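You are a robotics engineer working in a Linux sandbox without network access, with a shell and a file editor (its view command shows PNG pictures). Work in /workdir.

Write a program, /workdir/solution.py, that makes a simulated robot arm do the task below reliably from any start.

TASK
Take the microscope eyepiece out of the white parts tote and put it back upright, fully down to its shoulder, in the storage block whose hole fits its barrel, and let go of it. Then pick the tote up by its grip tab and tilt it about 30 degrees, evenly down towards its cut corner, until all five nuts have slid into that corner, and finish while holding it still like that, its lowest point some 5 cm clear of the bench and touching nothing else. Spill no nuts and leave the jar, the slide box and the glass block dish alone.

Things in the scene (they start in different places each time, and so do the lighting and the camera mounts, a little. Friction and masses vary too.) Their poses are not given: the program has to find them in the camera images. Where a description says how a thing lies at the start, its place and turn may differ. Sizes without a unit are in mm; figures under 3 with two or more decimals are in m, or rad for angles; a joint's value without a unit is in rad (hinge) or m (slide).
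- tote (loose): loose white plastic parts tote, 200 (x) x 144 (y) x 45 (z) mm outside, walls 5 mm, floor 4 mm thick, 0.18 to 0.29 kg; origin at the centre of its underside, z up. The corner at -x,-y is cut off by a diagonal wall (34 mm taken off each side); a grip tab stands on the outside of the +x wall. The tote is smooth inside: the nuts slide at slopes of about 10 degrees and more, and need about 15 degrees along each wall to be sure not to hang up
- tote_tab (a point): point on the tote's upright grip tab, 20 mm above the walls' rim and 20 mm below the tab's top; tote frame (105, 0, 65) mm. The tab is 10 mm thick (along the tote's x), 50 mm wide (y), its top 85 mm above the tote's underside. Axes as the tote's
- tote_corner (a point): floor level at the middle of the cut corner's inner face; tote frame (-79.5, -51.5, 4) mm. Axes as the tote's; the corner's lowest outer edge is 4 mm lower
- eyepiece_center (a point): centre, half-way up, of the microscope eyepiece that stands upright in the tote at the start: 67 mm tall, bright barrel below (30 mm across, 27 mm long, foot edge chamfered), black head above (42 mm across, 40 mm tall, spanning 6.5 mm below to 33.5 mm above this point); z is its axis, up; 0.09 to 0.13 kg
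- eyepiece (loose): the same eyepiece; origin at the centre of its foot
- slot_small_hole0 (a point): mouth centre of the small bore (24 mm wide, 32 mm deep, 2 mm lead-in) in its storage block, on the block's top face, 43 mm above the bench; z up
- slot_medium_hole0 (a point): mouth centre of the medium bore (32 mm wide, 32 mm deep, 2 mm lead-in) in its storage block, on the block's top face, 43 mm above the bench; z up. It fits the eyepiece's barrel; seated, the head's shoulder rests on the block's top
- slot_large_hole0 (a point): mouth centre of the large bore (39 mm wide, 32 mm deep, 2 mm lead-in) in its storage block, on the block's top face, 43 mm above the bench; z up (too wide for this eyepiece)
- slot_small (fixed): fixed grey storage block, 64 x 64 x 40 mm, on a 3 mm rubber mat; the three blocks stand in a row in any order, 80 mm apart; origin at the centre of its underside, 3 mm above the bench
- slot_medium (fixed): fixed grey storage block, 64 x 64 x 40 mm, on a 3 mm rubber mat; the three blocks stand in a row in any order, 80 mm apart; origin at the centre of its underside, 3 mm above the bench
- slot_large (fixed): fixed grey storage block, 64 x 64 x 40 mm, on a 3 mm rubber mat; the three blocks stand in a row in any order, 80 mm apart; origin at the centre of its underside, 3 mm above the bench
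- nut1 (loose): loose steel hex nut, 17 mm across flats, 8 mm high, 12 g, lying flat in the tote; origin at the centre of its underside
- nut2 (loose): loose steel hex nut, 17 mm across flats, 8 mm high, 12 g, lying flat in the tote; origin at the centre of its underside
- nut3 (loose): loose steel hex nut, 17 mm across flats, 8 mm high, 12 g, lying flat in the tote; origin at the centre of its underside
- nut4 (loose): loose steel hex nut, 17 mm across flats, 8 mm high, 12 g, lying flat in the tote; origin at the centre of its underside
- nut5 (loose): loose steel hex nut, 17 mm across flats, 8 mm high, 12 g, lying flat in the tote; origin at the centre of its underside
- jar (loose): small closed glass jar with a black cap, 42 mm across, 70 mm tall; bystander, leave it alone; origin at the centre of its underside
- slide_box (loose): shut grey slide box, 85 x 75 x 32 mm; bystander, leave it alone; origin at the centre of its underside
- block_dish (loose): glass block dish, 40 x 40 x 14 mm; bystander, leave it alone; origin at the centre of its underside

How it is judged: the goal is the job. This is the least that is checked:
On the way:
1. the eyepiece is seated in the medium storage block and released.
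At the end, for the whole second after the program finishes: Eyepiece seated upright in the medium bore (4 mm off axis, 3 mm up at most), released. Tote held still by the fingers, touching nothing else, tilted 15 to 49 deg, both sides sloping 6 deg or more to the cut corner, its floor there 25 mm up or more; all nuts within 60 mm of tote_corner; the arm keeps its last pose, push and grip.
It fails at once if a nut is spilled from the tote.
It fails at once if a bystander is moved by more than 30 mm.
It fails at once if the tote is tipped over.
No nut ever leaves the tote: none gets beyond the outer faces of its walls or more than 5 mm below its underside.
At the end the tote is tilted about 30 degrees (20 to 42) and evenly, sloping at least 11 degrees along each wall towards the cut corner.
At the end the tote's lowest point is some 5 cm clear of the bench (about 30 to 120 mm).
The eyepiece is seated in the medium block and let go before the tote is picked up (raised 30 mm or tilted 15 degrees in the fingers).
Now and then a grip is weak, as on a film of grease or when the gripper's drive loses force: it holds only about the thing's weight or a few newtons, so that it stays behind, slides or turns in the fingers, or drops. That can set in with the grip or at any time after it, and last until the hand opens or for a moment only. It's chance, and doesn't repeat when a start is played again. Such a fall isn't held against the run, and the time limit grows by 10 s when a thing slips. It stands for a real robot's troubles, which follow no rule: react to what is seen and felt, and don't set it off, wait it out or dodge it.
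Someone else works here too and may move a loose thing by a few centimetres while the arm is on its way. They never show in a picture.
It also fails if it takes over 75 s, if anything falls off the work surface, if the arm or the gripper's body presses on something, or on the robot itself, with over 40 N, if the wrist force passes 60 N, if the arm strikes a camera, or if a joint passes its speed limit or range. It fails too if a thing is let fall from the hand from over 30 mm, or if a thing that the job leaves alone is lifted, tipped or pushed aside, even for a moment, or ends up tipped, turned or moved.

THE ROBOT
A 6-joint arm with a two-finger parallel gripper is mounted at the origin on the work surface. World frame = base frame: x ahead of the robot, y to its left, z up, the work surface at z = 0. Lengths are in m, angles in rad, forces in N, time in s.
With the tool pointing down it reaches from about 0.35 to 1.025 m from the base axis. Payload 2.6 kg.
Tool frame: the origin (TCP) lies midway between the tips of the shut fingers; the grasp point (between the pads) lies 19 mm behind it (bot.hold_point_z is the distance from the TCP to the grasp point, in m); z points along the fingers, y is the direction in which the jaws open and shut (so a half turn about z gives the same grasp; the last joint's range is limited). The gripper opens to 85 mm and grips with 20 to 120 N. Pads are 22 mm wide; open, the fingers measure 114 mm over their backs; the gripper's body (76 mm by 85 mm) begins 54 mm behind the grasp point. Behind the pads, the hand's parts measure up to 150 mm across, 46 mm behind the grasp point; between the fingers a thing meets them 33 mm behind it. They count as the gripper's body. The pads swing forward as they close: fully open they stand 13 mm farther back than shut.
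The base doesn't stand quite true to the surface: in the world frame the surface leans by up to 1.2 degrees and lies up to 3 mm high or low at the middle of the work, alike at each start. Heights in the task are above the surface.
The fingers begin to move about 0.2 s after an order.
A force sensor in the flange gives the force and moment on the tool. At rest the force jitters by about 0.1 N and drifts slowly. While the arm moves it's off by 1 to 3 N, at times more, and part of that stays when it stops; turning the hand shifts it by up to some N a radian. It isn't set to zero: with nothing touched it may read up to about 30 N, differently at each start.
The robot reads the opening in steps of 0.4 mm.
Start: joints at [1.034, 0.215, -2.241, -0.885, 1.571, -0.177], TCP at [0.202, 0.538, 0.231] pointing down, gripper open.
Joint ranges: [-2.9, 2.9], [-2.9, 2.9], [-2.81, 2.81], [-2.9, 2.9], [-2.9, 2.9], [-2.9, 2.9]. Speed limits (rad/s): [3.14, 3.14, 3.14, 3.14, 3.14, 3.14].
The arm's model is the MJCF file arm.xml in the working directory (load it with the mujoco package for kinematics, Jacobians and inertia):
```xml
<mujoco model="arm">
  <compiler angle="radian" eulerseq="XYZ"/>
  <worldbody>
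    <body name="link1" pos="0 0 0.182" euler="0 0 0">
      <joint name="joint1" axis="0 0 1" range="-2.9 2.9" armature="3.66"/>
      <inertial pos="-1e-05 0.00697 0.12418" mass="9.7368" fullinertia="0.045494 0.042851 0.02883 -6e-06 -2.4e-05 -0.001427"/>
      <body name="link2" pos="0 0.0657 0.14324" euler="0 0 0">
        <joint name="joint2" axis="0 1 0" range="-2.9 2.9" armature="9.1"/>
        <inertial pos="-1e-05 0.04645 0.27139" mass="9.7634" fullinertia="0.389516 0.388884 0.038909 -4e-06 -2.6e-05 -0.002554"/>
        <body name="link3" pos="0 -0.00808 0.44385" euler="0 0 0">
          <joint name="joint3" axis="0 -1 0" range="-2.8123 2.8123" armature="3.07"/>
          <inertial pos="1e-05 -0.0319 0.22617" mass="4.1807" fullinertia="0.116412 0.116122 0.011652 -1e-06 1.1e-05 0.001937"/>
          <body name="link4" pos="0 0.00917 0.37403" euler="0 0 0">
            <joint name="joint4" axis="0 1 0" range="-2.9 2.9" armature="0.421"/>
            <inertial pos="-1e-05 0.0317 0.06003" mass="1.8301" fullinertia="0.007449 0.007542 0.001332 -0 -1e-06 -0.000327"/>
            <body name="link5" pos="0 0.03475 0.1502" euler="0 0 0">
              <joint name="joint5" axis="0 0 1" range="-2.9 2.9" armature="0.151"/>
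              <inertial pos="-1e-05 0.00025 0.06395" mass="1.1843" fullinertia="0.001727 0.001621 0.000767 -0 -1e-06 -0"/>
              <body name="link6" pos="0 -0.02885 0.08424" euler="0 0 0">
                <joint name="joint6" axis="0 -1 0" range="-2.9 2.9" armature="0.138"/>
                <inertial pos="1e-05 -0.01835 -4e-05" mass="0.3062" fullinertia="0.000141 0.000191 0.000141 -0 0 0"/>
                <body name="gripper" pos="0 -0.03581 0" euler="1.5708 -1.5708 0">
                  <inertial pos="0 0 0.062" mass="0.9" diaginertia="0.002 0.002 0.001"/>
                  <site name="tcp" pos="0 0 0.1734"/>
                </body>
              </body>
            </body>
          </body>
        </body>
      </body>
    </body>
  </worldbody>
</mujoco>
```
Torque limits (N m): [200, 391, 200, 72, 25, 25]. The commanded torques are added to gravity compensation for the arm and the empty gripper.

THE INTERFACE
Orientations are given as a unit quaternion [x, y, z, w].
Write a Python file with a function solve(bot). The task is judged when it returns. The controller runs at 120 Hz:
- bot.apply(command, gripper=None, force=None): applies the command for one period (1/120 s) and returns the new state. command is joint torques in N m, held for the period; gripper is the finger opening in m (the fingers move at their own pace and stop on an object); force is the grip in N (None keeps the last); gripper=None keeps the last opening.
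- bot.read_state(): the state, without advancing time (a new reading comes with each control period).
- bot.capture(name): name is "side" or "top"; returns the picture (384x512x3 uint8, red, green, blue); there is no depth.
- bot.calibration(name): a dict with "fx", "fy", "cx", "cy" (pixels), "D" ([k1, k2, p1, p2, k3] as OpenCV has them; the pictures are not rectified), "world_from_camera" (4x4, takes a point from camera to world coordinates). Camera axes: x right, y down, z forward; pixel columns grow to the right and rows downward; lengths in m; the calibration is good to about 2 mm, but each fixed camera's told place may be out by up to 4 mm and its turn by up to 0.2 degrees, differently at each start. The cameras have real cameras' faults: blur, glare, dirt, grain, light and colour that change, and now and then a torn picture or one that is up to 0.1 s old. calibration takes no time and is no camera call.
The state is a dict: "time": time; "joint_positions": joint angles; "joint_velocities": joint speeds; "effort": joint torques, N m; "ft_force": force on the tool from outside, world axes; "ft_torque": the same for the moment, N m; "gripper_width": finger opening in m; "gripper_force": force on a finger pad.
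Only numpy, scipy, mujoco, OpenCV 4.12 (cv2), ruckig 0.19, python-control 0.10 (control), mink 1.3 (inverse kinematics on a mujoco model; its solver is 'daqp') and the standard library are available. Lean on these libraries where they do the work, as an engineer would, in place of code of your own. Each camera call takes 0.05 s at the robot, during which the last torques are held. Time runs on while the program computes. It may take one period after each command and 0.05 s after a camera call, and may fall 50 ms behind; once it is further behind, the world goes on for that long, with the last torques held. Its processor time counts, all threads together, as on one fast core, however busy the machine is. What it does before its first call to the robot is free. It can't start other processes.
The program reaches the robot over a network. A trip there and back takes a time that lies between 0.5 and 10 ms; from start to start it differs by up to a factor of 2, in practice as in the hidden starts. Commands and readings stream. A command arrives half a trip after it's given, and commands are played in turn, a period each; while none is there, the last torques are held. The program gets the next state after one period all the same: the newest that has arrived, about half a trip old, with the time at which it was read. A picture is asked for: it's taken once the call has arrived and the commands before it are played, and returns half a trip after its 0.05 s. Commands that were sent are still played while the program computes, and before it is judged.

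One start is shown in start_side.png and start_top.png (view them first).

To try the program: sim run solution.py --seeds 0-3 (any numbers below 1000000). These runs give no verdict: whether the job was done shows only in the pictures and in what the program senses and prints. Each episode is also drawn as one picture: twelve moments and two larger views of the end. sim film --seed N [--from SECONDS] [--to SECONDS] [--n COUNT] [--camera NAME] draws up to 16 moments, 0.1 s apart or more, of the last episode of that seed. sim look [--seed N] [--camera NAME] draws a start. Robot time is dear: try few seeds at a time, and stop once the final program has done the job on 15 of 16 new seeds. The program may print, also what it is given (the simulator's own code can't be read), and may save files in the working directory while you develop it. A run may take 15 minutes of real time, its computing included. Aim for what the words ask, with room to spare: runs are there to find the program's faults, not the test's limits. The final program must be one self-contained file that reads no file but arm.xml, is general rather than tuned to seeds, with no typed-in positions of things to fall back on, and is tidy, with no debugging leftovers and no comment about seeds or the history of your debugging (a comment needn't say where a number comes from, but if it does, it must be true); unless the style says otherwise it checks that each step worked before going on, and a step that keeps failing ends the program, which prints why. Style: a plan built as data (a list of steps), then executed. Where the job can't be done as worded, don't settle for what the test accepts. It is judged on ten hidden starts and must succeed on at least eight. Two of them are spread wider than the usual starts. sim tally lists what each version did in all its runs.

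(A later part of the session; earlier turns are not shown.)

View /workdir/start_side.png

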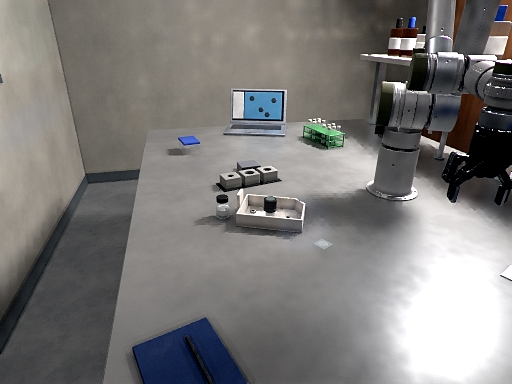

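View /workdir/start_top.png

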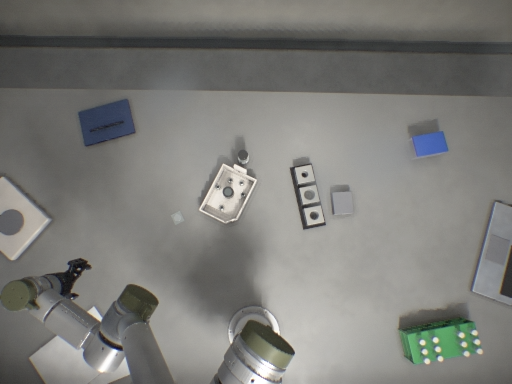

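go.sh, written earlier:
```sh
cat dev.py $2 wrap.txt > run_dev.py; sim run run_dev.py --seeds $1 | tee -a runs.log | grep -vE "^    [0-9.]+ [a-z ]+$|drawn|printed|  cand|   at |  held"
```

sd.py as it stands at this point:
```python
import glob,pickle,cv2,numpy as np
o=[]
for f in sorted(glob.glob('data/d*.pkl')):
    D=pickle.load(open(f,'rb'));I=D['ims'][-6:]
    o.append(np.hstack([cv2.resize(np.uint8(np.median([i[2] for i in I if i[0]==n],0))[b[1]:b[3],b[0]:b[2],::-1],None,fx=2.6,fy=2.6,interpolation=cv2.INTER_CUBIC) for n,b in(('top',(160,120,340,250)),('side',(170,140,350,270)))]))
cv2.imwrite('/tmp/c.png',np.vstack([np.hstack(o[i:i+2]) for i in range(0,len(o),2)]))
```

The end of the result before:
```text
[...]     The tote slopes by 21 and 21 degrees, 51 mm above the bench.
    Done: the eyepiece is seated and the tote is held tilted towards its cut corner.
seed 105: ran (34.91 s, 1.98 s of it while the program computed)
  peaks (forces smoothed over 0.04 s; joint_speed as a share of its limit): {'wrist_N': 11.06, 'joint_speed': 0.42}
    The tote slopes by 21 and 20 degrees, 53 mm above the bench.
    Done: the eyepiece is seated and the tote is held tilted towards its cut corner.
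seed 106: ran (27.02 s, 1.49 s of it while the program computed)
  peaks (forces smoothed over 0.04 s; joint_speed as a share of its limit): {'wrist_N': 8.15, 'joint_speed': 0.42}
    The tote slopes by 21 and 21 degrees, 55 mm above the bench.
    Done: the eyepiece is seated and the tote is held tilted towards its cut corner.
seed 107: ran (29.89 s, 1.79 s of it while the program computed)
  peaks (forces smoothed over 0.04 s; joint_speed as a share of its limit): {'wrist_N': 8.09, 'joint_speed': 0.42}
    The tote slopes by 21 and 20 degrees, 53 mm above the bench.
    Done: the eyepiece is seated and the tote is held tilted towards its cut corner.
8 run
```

```bash
cd /workdir; cat > ends.py <<'E'
import sys,glob,os,cv2,numpy as np
o=[]
for s in range(int(sys.argv[1]),int(sys.argv[2])+1):
    im=cv2.imread(max(glob.glob(f'pics/film_*_{s}.png'),key=os.path.getmtime))
    r=lambda a:cv2.resize(a,(480,400),interpolation=cv2.INTER_CUBIC)
    t=np.hstack([r(im[800:1000,175:415]),r(im[790:990,790:1030])]);cv2.putText(t,str(s),(5,25),0,.9,(0,255,255),2);o.append(t)
o+=[0*o[0]]*(len(o)%2);cv2.imwrite('/tmp/c.png',np.vstack([np.hstack(o[i:i+2]) for i in range(0,len(o),2)]))
E
python ends.py 100 107; cp $(ls -t pics/film_*_105.png | head -1) /tmp/f.png
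```

View /tmp/c.png

View /tmp/f.png

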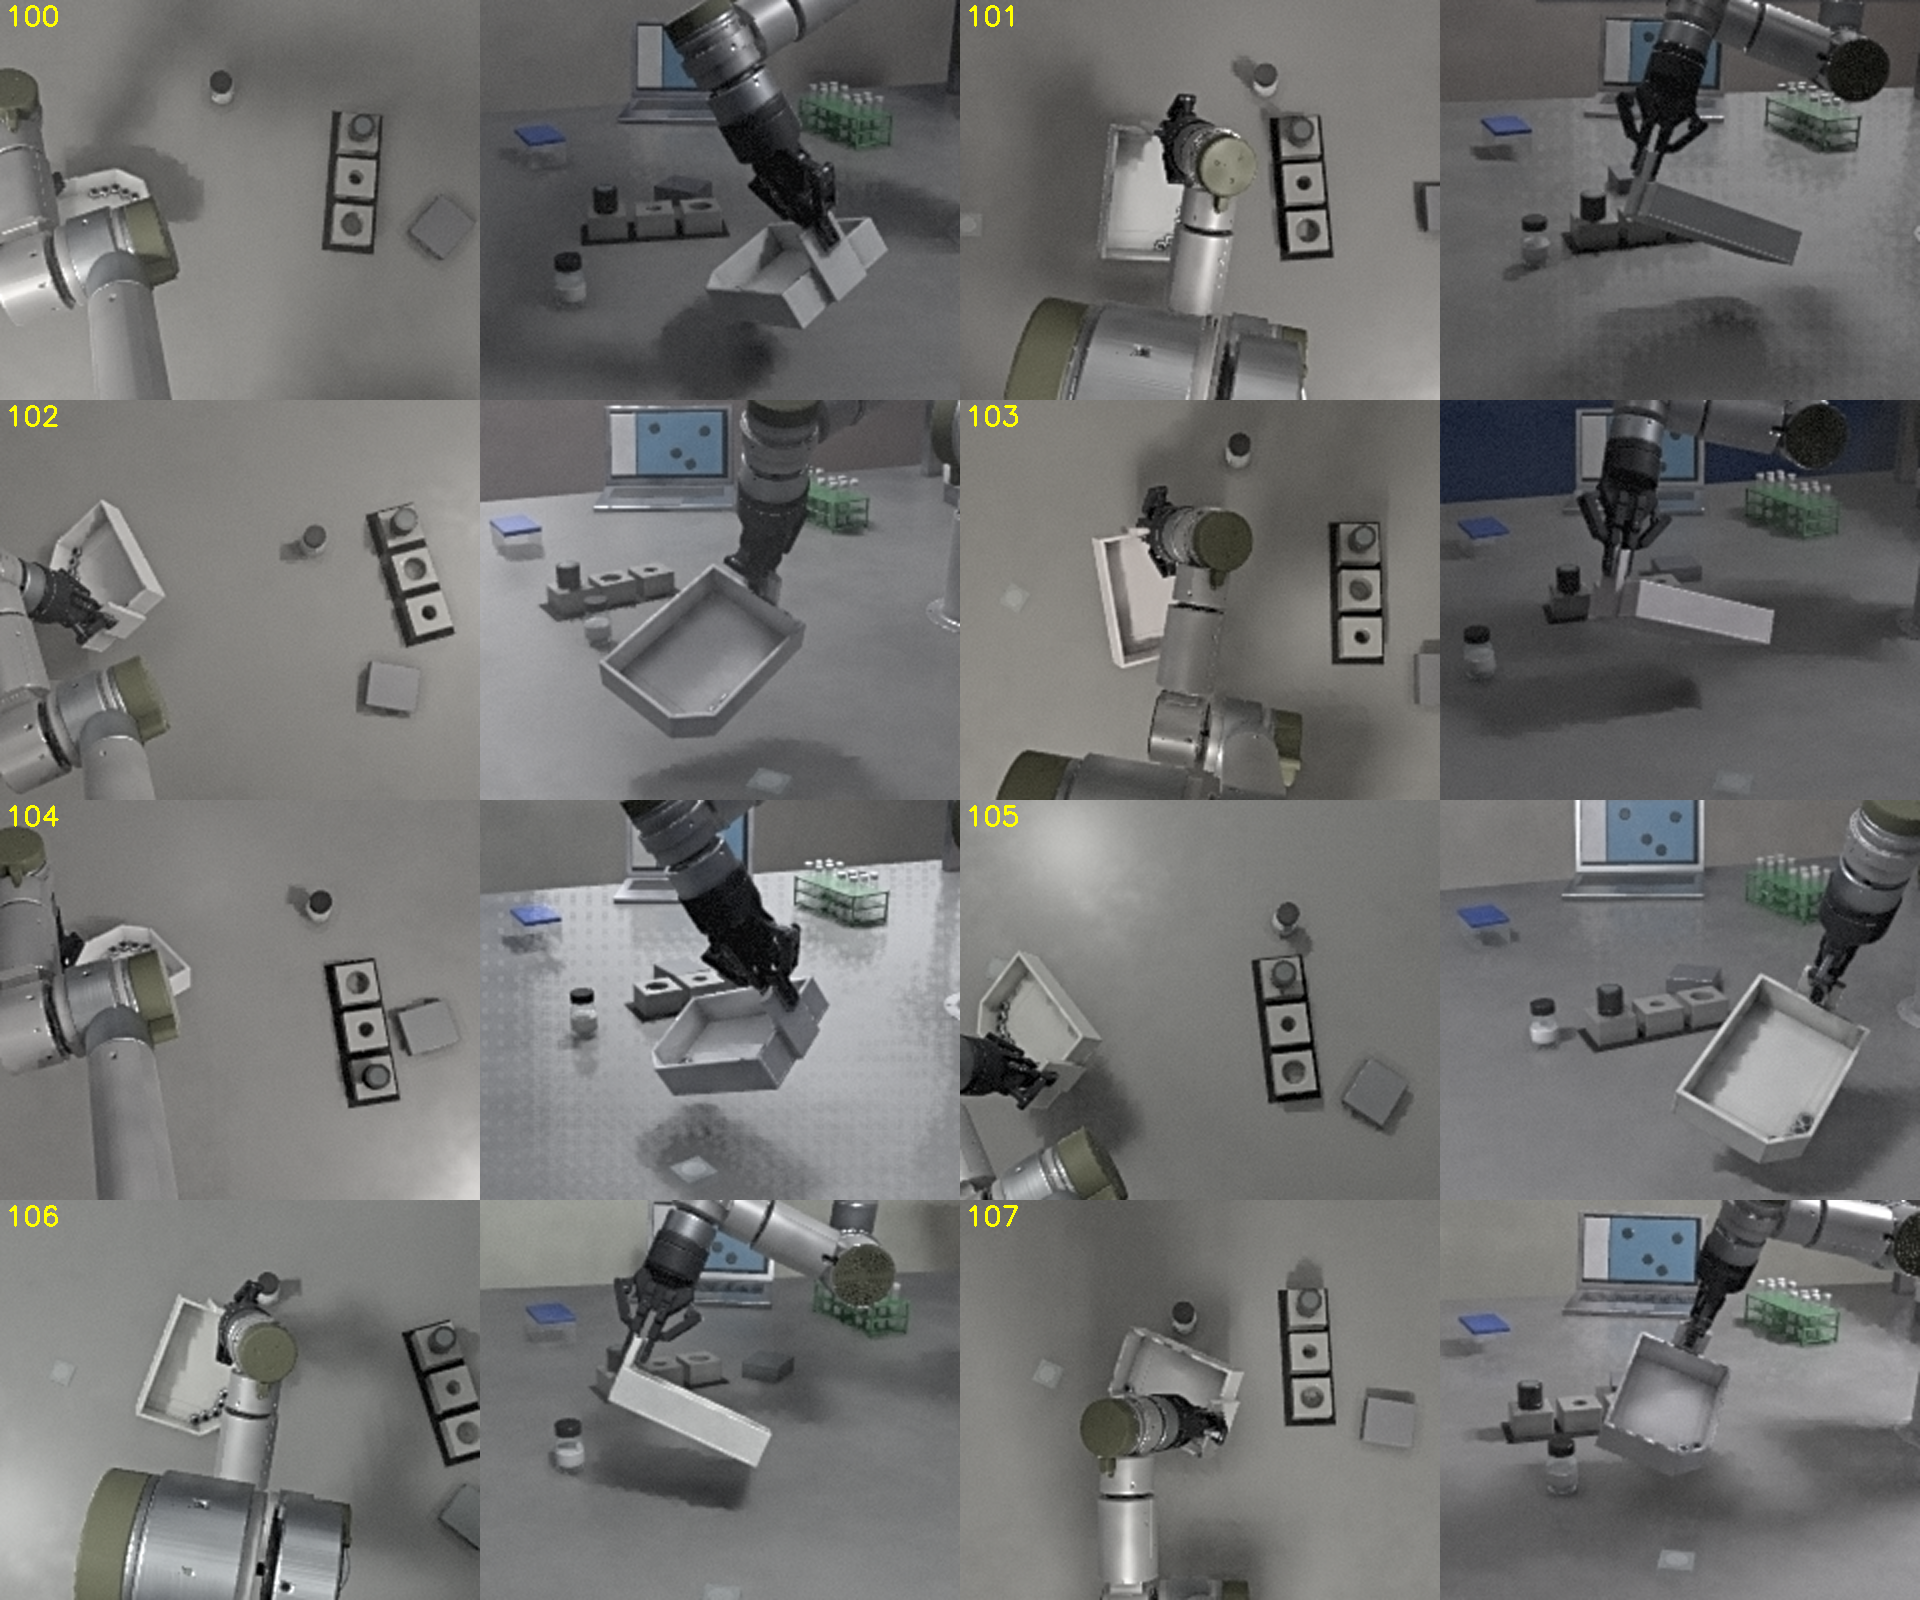

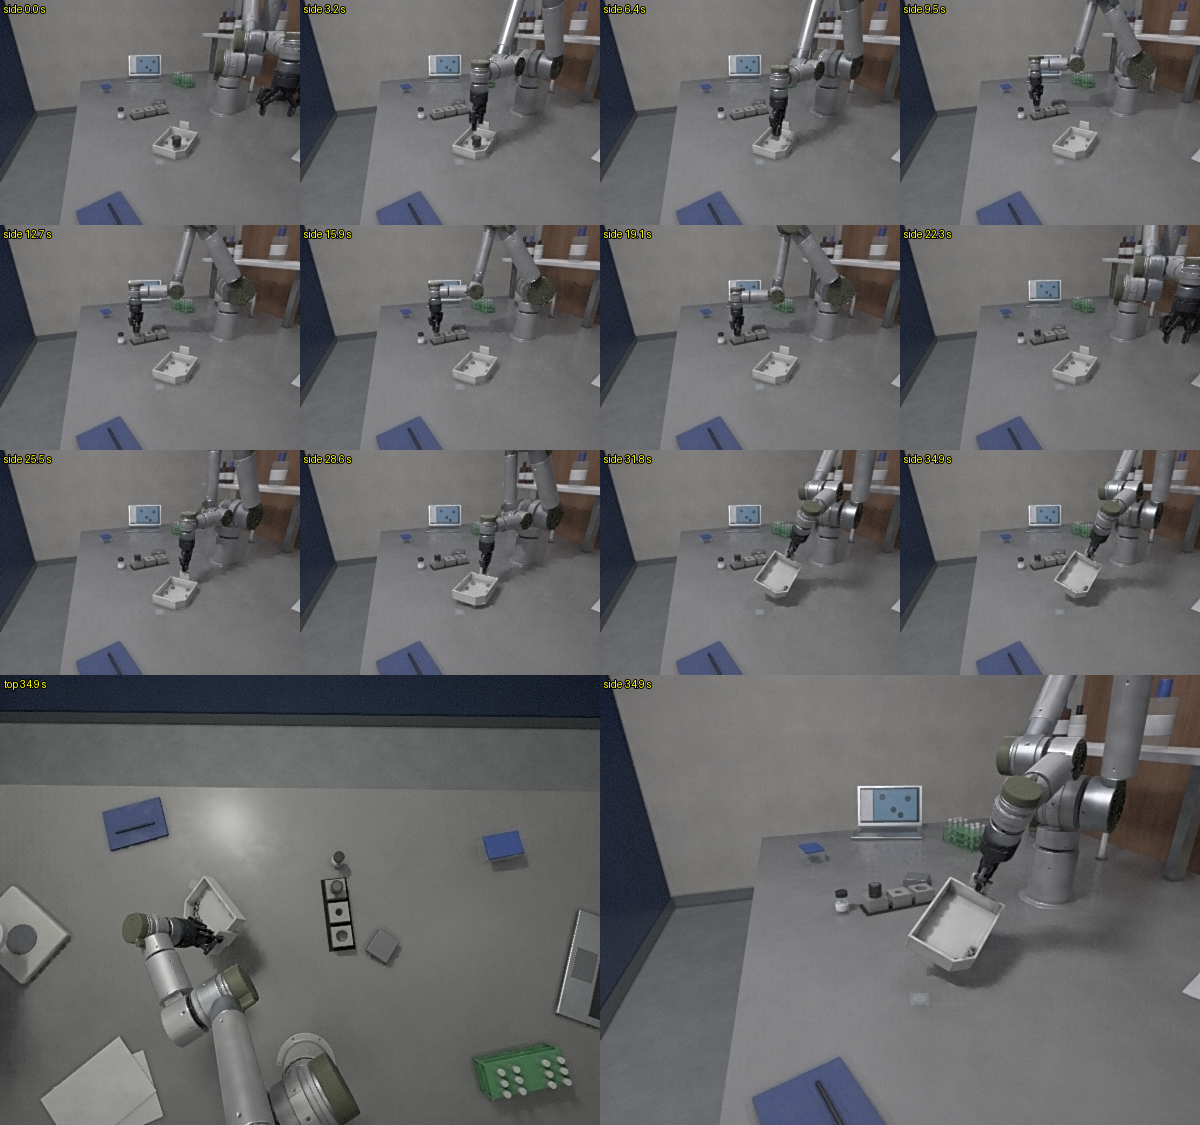

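```bash
cd /workdir; sim run solution.py --seeds 108-115 | grep -v "printed\|drawn"; python ends.py 108 115
```

View /tmp/c.png

```text
seed 108: ran (27.27 s, 1.72 s of it while the program computed)
  peaks (forces smoothed over 0.04 s; joint_speed as a share of its limit): {'wrist_N': 11.62, 'joint_speed': 0.42}
    The tote slopes by 21 and 21 degrees, 53 mm above the bench.
    Done: the eyepiece is seated and the tote is held tilted towards its cut corner.
seed 109: ran (37.48 s, 2.74 s of it while the program computed)
  peaks (forces smoothed over 0.04 s; joint_speed as a share of its limit): {'wrist_N': 7.21, 'joint_speed': 0.42}
    5.5 s, 'lift the eyepiece' failed: the grip on the eyepiece gave way.
    The tote slopes by 21 and 21 degrees, 51 mm above the bench.
    Done: the eyepiece is seated and the tote is held tilted towards its cut corner.
seed 110: ran (26.73 s, 1.85 s of it while the program computed)
  peaks (forces smoothed over 0.04 s; joint_speed as a share of its limit): {'wrist_N': 8.54, 'joint_speed': 0.42}
    The tote slopes by 21 and 22 degrees, 53 mm above the bench.
    Done: the eyepiece is seated and the tote is held tilted towards its cut corner.
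seed 111: ran (29.6 s, 1.7 s of it while the program computed)
  peaks (forces smoothed over 0.04 s; joint_speed as a share of its limit): {'wrist_N': 10.64, 'joint_speed': 0.42}
    The tote slopes by 21 and 20 degrees, 52 mm above the bench.
    Done: the eyepiece is seated and the tote is held tilted towards its cut corner.
seed 112: ran (28.2 s, 1.85 s of it while the program computed)
  peaks (forces smoothed over 0.04 s; joint_speed as a share of its limit): {'wrist_N': 8.01, 'joint_speed': 0.42}
    The tote slopes by 21 and 20 degrees, 54 mm above the bench.
    Done: the eyepiece is seated and the tote is held tilted towards its cut corner.
seed 113: ran (28.79 s, 1.93 s of it while the program computed)
  peaks (forces smoothed over 0.04 s; joint_speed as a share of its limit): {'wrist_N': 8.65, 'joint_speed': 0.42}
    The tote slopes by 21 and 20 degrees, 53 mm above the bench.
    Done: the eyepiece is seated and the tote is held tilted towards its cut corner.
seed 114: ran (30.41 s, 2.19 s of it while the program computed)
  peaks (forces smoothed over 0.04 s; joint_speed as a share of its limit): {'wrist_N': 10.04, 'joint_speed': 0.42}
    The tote slopes by 21 and 21 degrees, 52 mm above the bench.
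    Done: the eyepiece is seated and the tote is held tilted towards its cut corner.
seed 115: ran (27.32 s, 1.99 s of it while the program computed)
  peaks (forces smoothed over 0.04 s; joint_speed as a share of its limit): {'wrist_N': 8.04, 'joint_speed': 0.41}
    The tote slopes by 21 and 20 degrees, 52 mm above the bench.
    Done: the eyepiece is seated and the tote is held tilted towards its cut corner.
8 run
```

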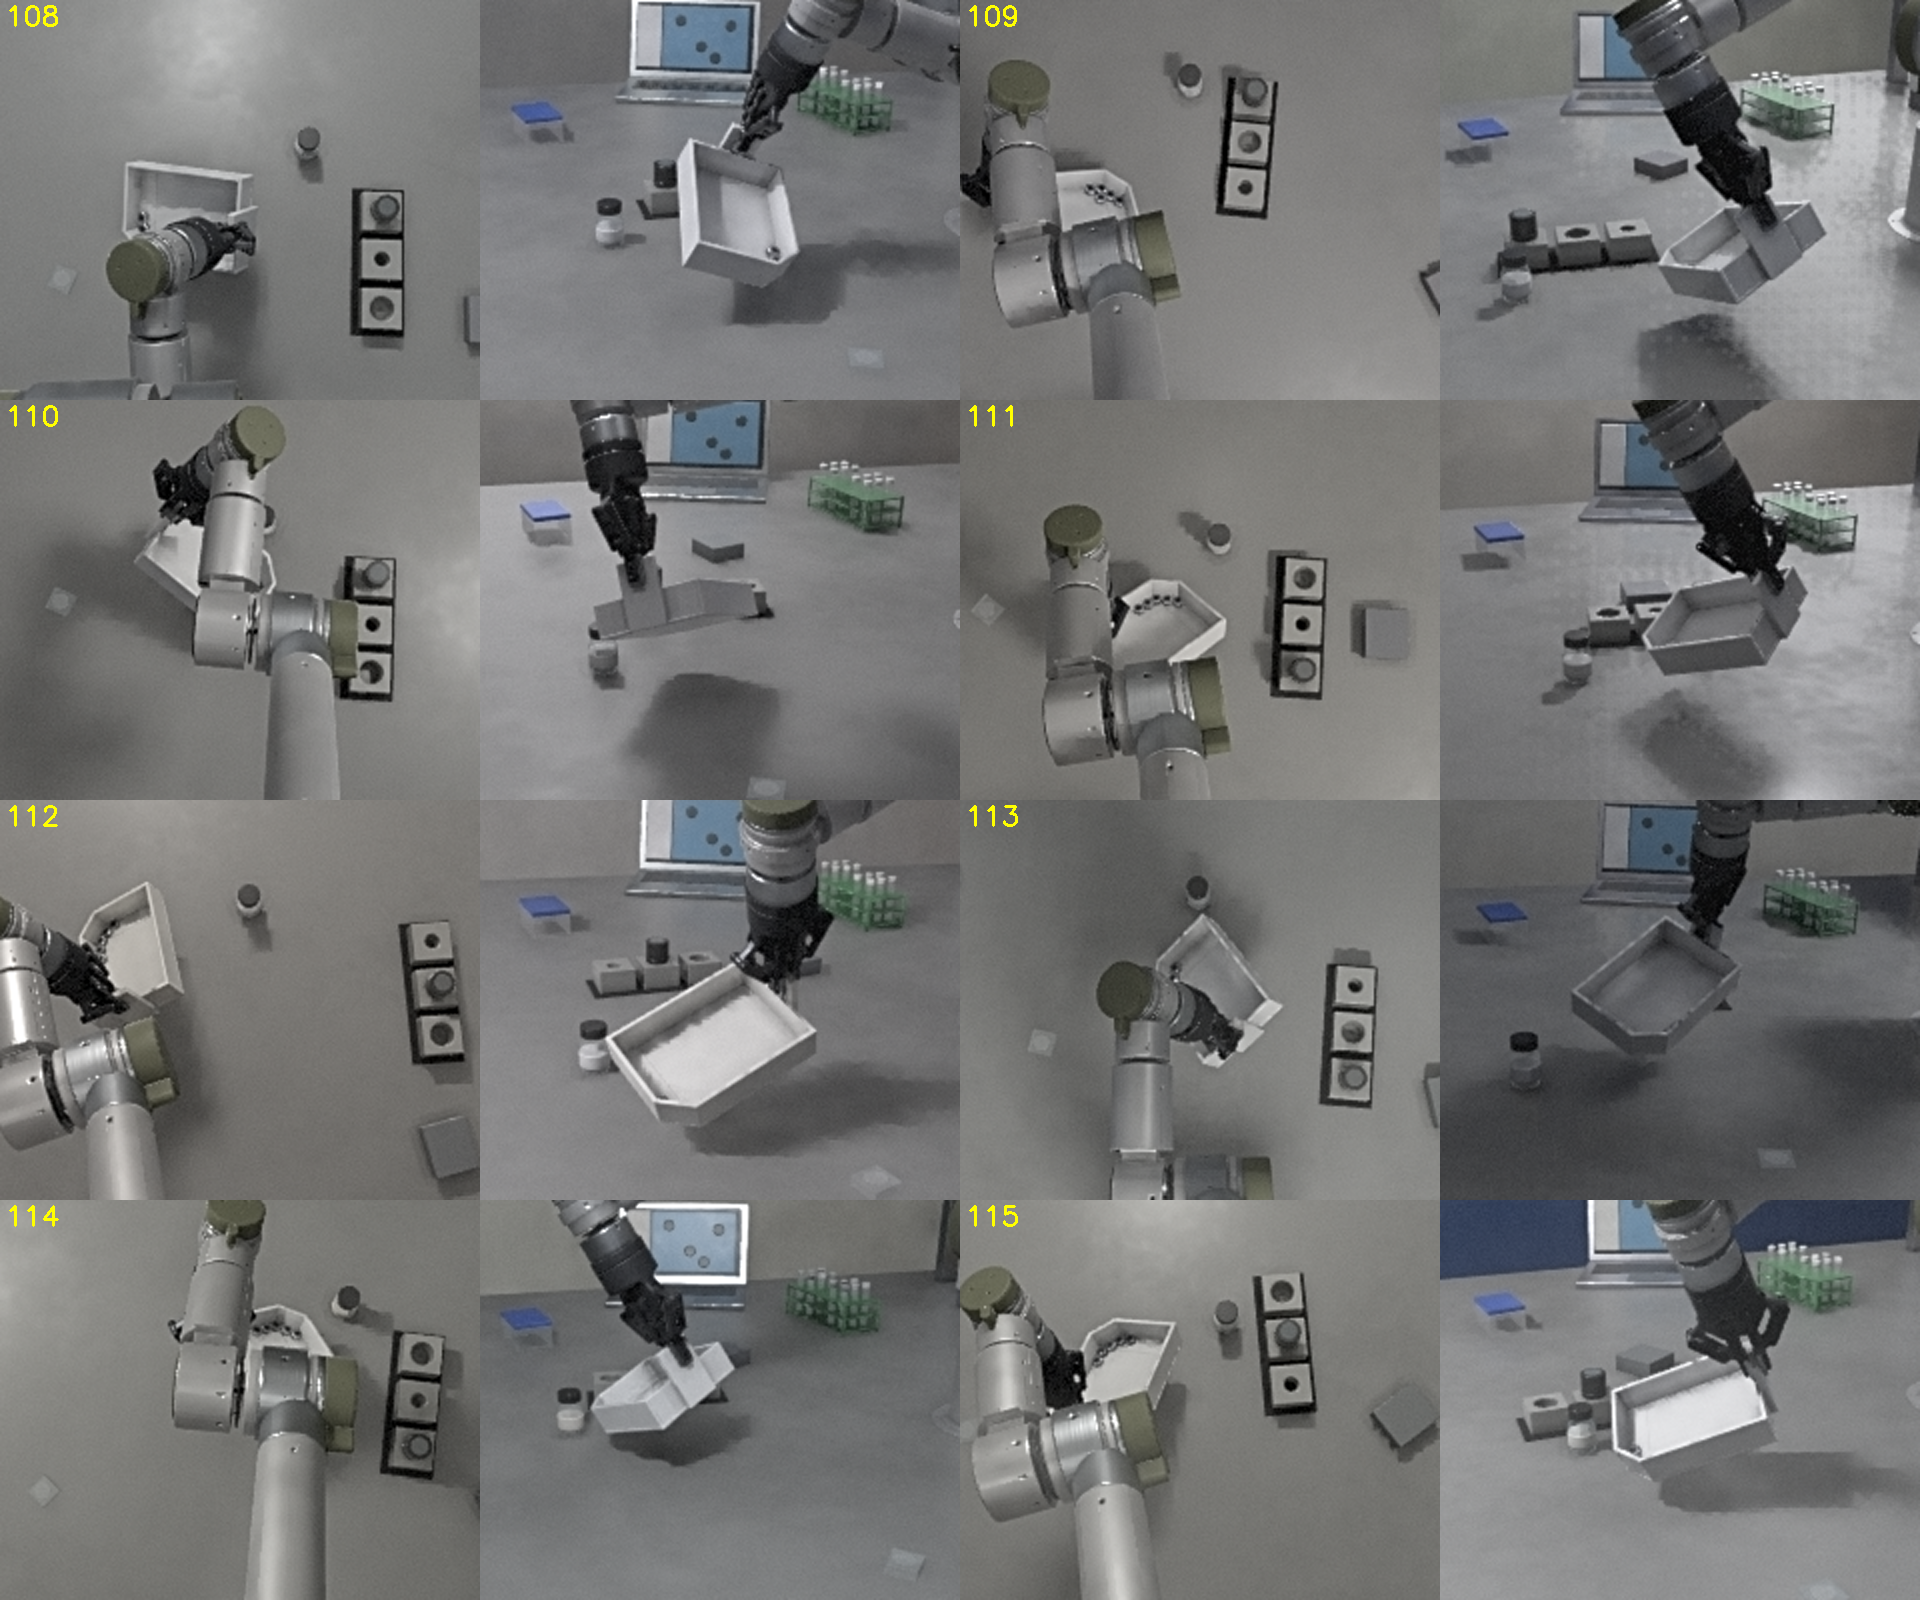

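```bash
cd /workdir; sim tally solution.py | tail -30; grep -nE "DBG|seed|pickle|open\(['\"]" solution.py; grep -E "^(import|from)" solution.py; mkdir -p scratch; mv dev*.py run_d*.py t[0-9]*.py tv.py vis.py *.txt go.sh grab.py exp1.py mont.py chk.py pl*.py nuts.py sd.py shots.py fin.py ev.py ends.py runs.log data scratch/; ls
```

```text
versions 1-3: 25 runs
version 4, run_dev.py: 3 runs, on seeds 0-2; peak wrist force 15 N, highest fall 1 mm, largest shift of a thing to be left alone 0 mm
version 5, run_dev.py: 10 runs, on seeds 3-12; peak wrist force 10 N, highest fall 1 mm, largest shift of a thing to be left alone 0 mm
version 6, run_drop.py: 8 runs, on seeds 13-20; peak wrist force 8 N, highest fall 79 mm, largest shift of a thing to be left alone 4 mm
version 7, run_dev.py: 8 runs, on seeds 10-17; peak wrist force 10 N, highest fall 1 mm, largest shift of a thing to be left alone 0 mm
version 8, run_dev.py: 2 runs, on seeds 2,5; peak wrist force 10 N, highest fall 1 mm, largest shift of a thing to be left alone 0 mm
version 9, run_dev.py: 1 runs, on seeds 5; peak wrist force 7 N, highest fall 1 mm, largest shift of a thing to be left alone 0 mm
version 10, run_dev.py: 6 runs, on seeds 18-23; peak wrist force 17 N, highest fall 80 mm, largest shift of a thing to be left alone 0 mm
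version 11, run_dev.py: 1 runs, on seeds 20; peak wrist force 11 N, highest fall 1 mm, largest shift of a thing to be left alone 0 mm
version 12, run_dev.py: 3 runs, on seeds 24-26; peak wrist force 8 N, highest fall 80 mm, largest shift of a thing to be left alone 0 mm
version 13, run_dev.py: 1 runs, on seeds 27; peak wrist force 11 N, highest fall 22 mm, largest shift of a thing to be left alone 0 mm
version 14, run_dev.py: 3 runs, on seeds 24-26; peak wrist force 19 N, highest fall 70 mm, largest shift of a thing to be left alone 1 mm
version 15, solution.py as it stands: 16 runs, on seeds 100-115; peak wrist force 12 N, highest fall 1 mm, largest shift of a thing to be left alone 0 mm
from collections import deque
from contextlib import suppress
from itertools import product
from typing import Callable, NamedTuple
import cv2
import mink
import mujoco
import numpy as np
from ruckig import InputParameter, Ruckig, Synchronization, Trajectory
from scipy.spatial.transform import Rotation
arm.xml
pics
scratch
solution.py
start_side.png
start_top.png
```

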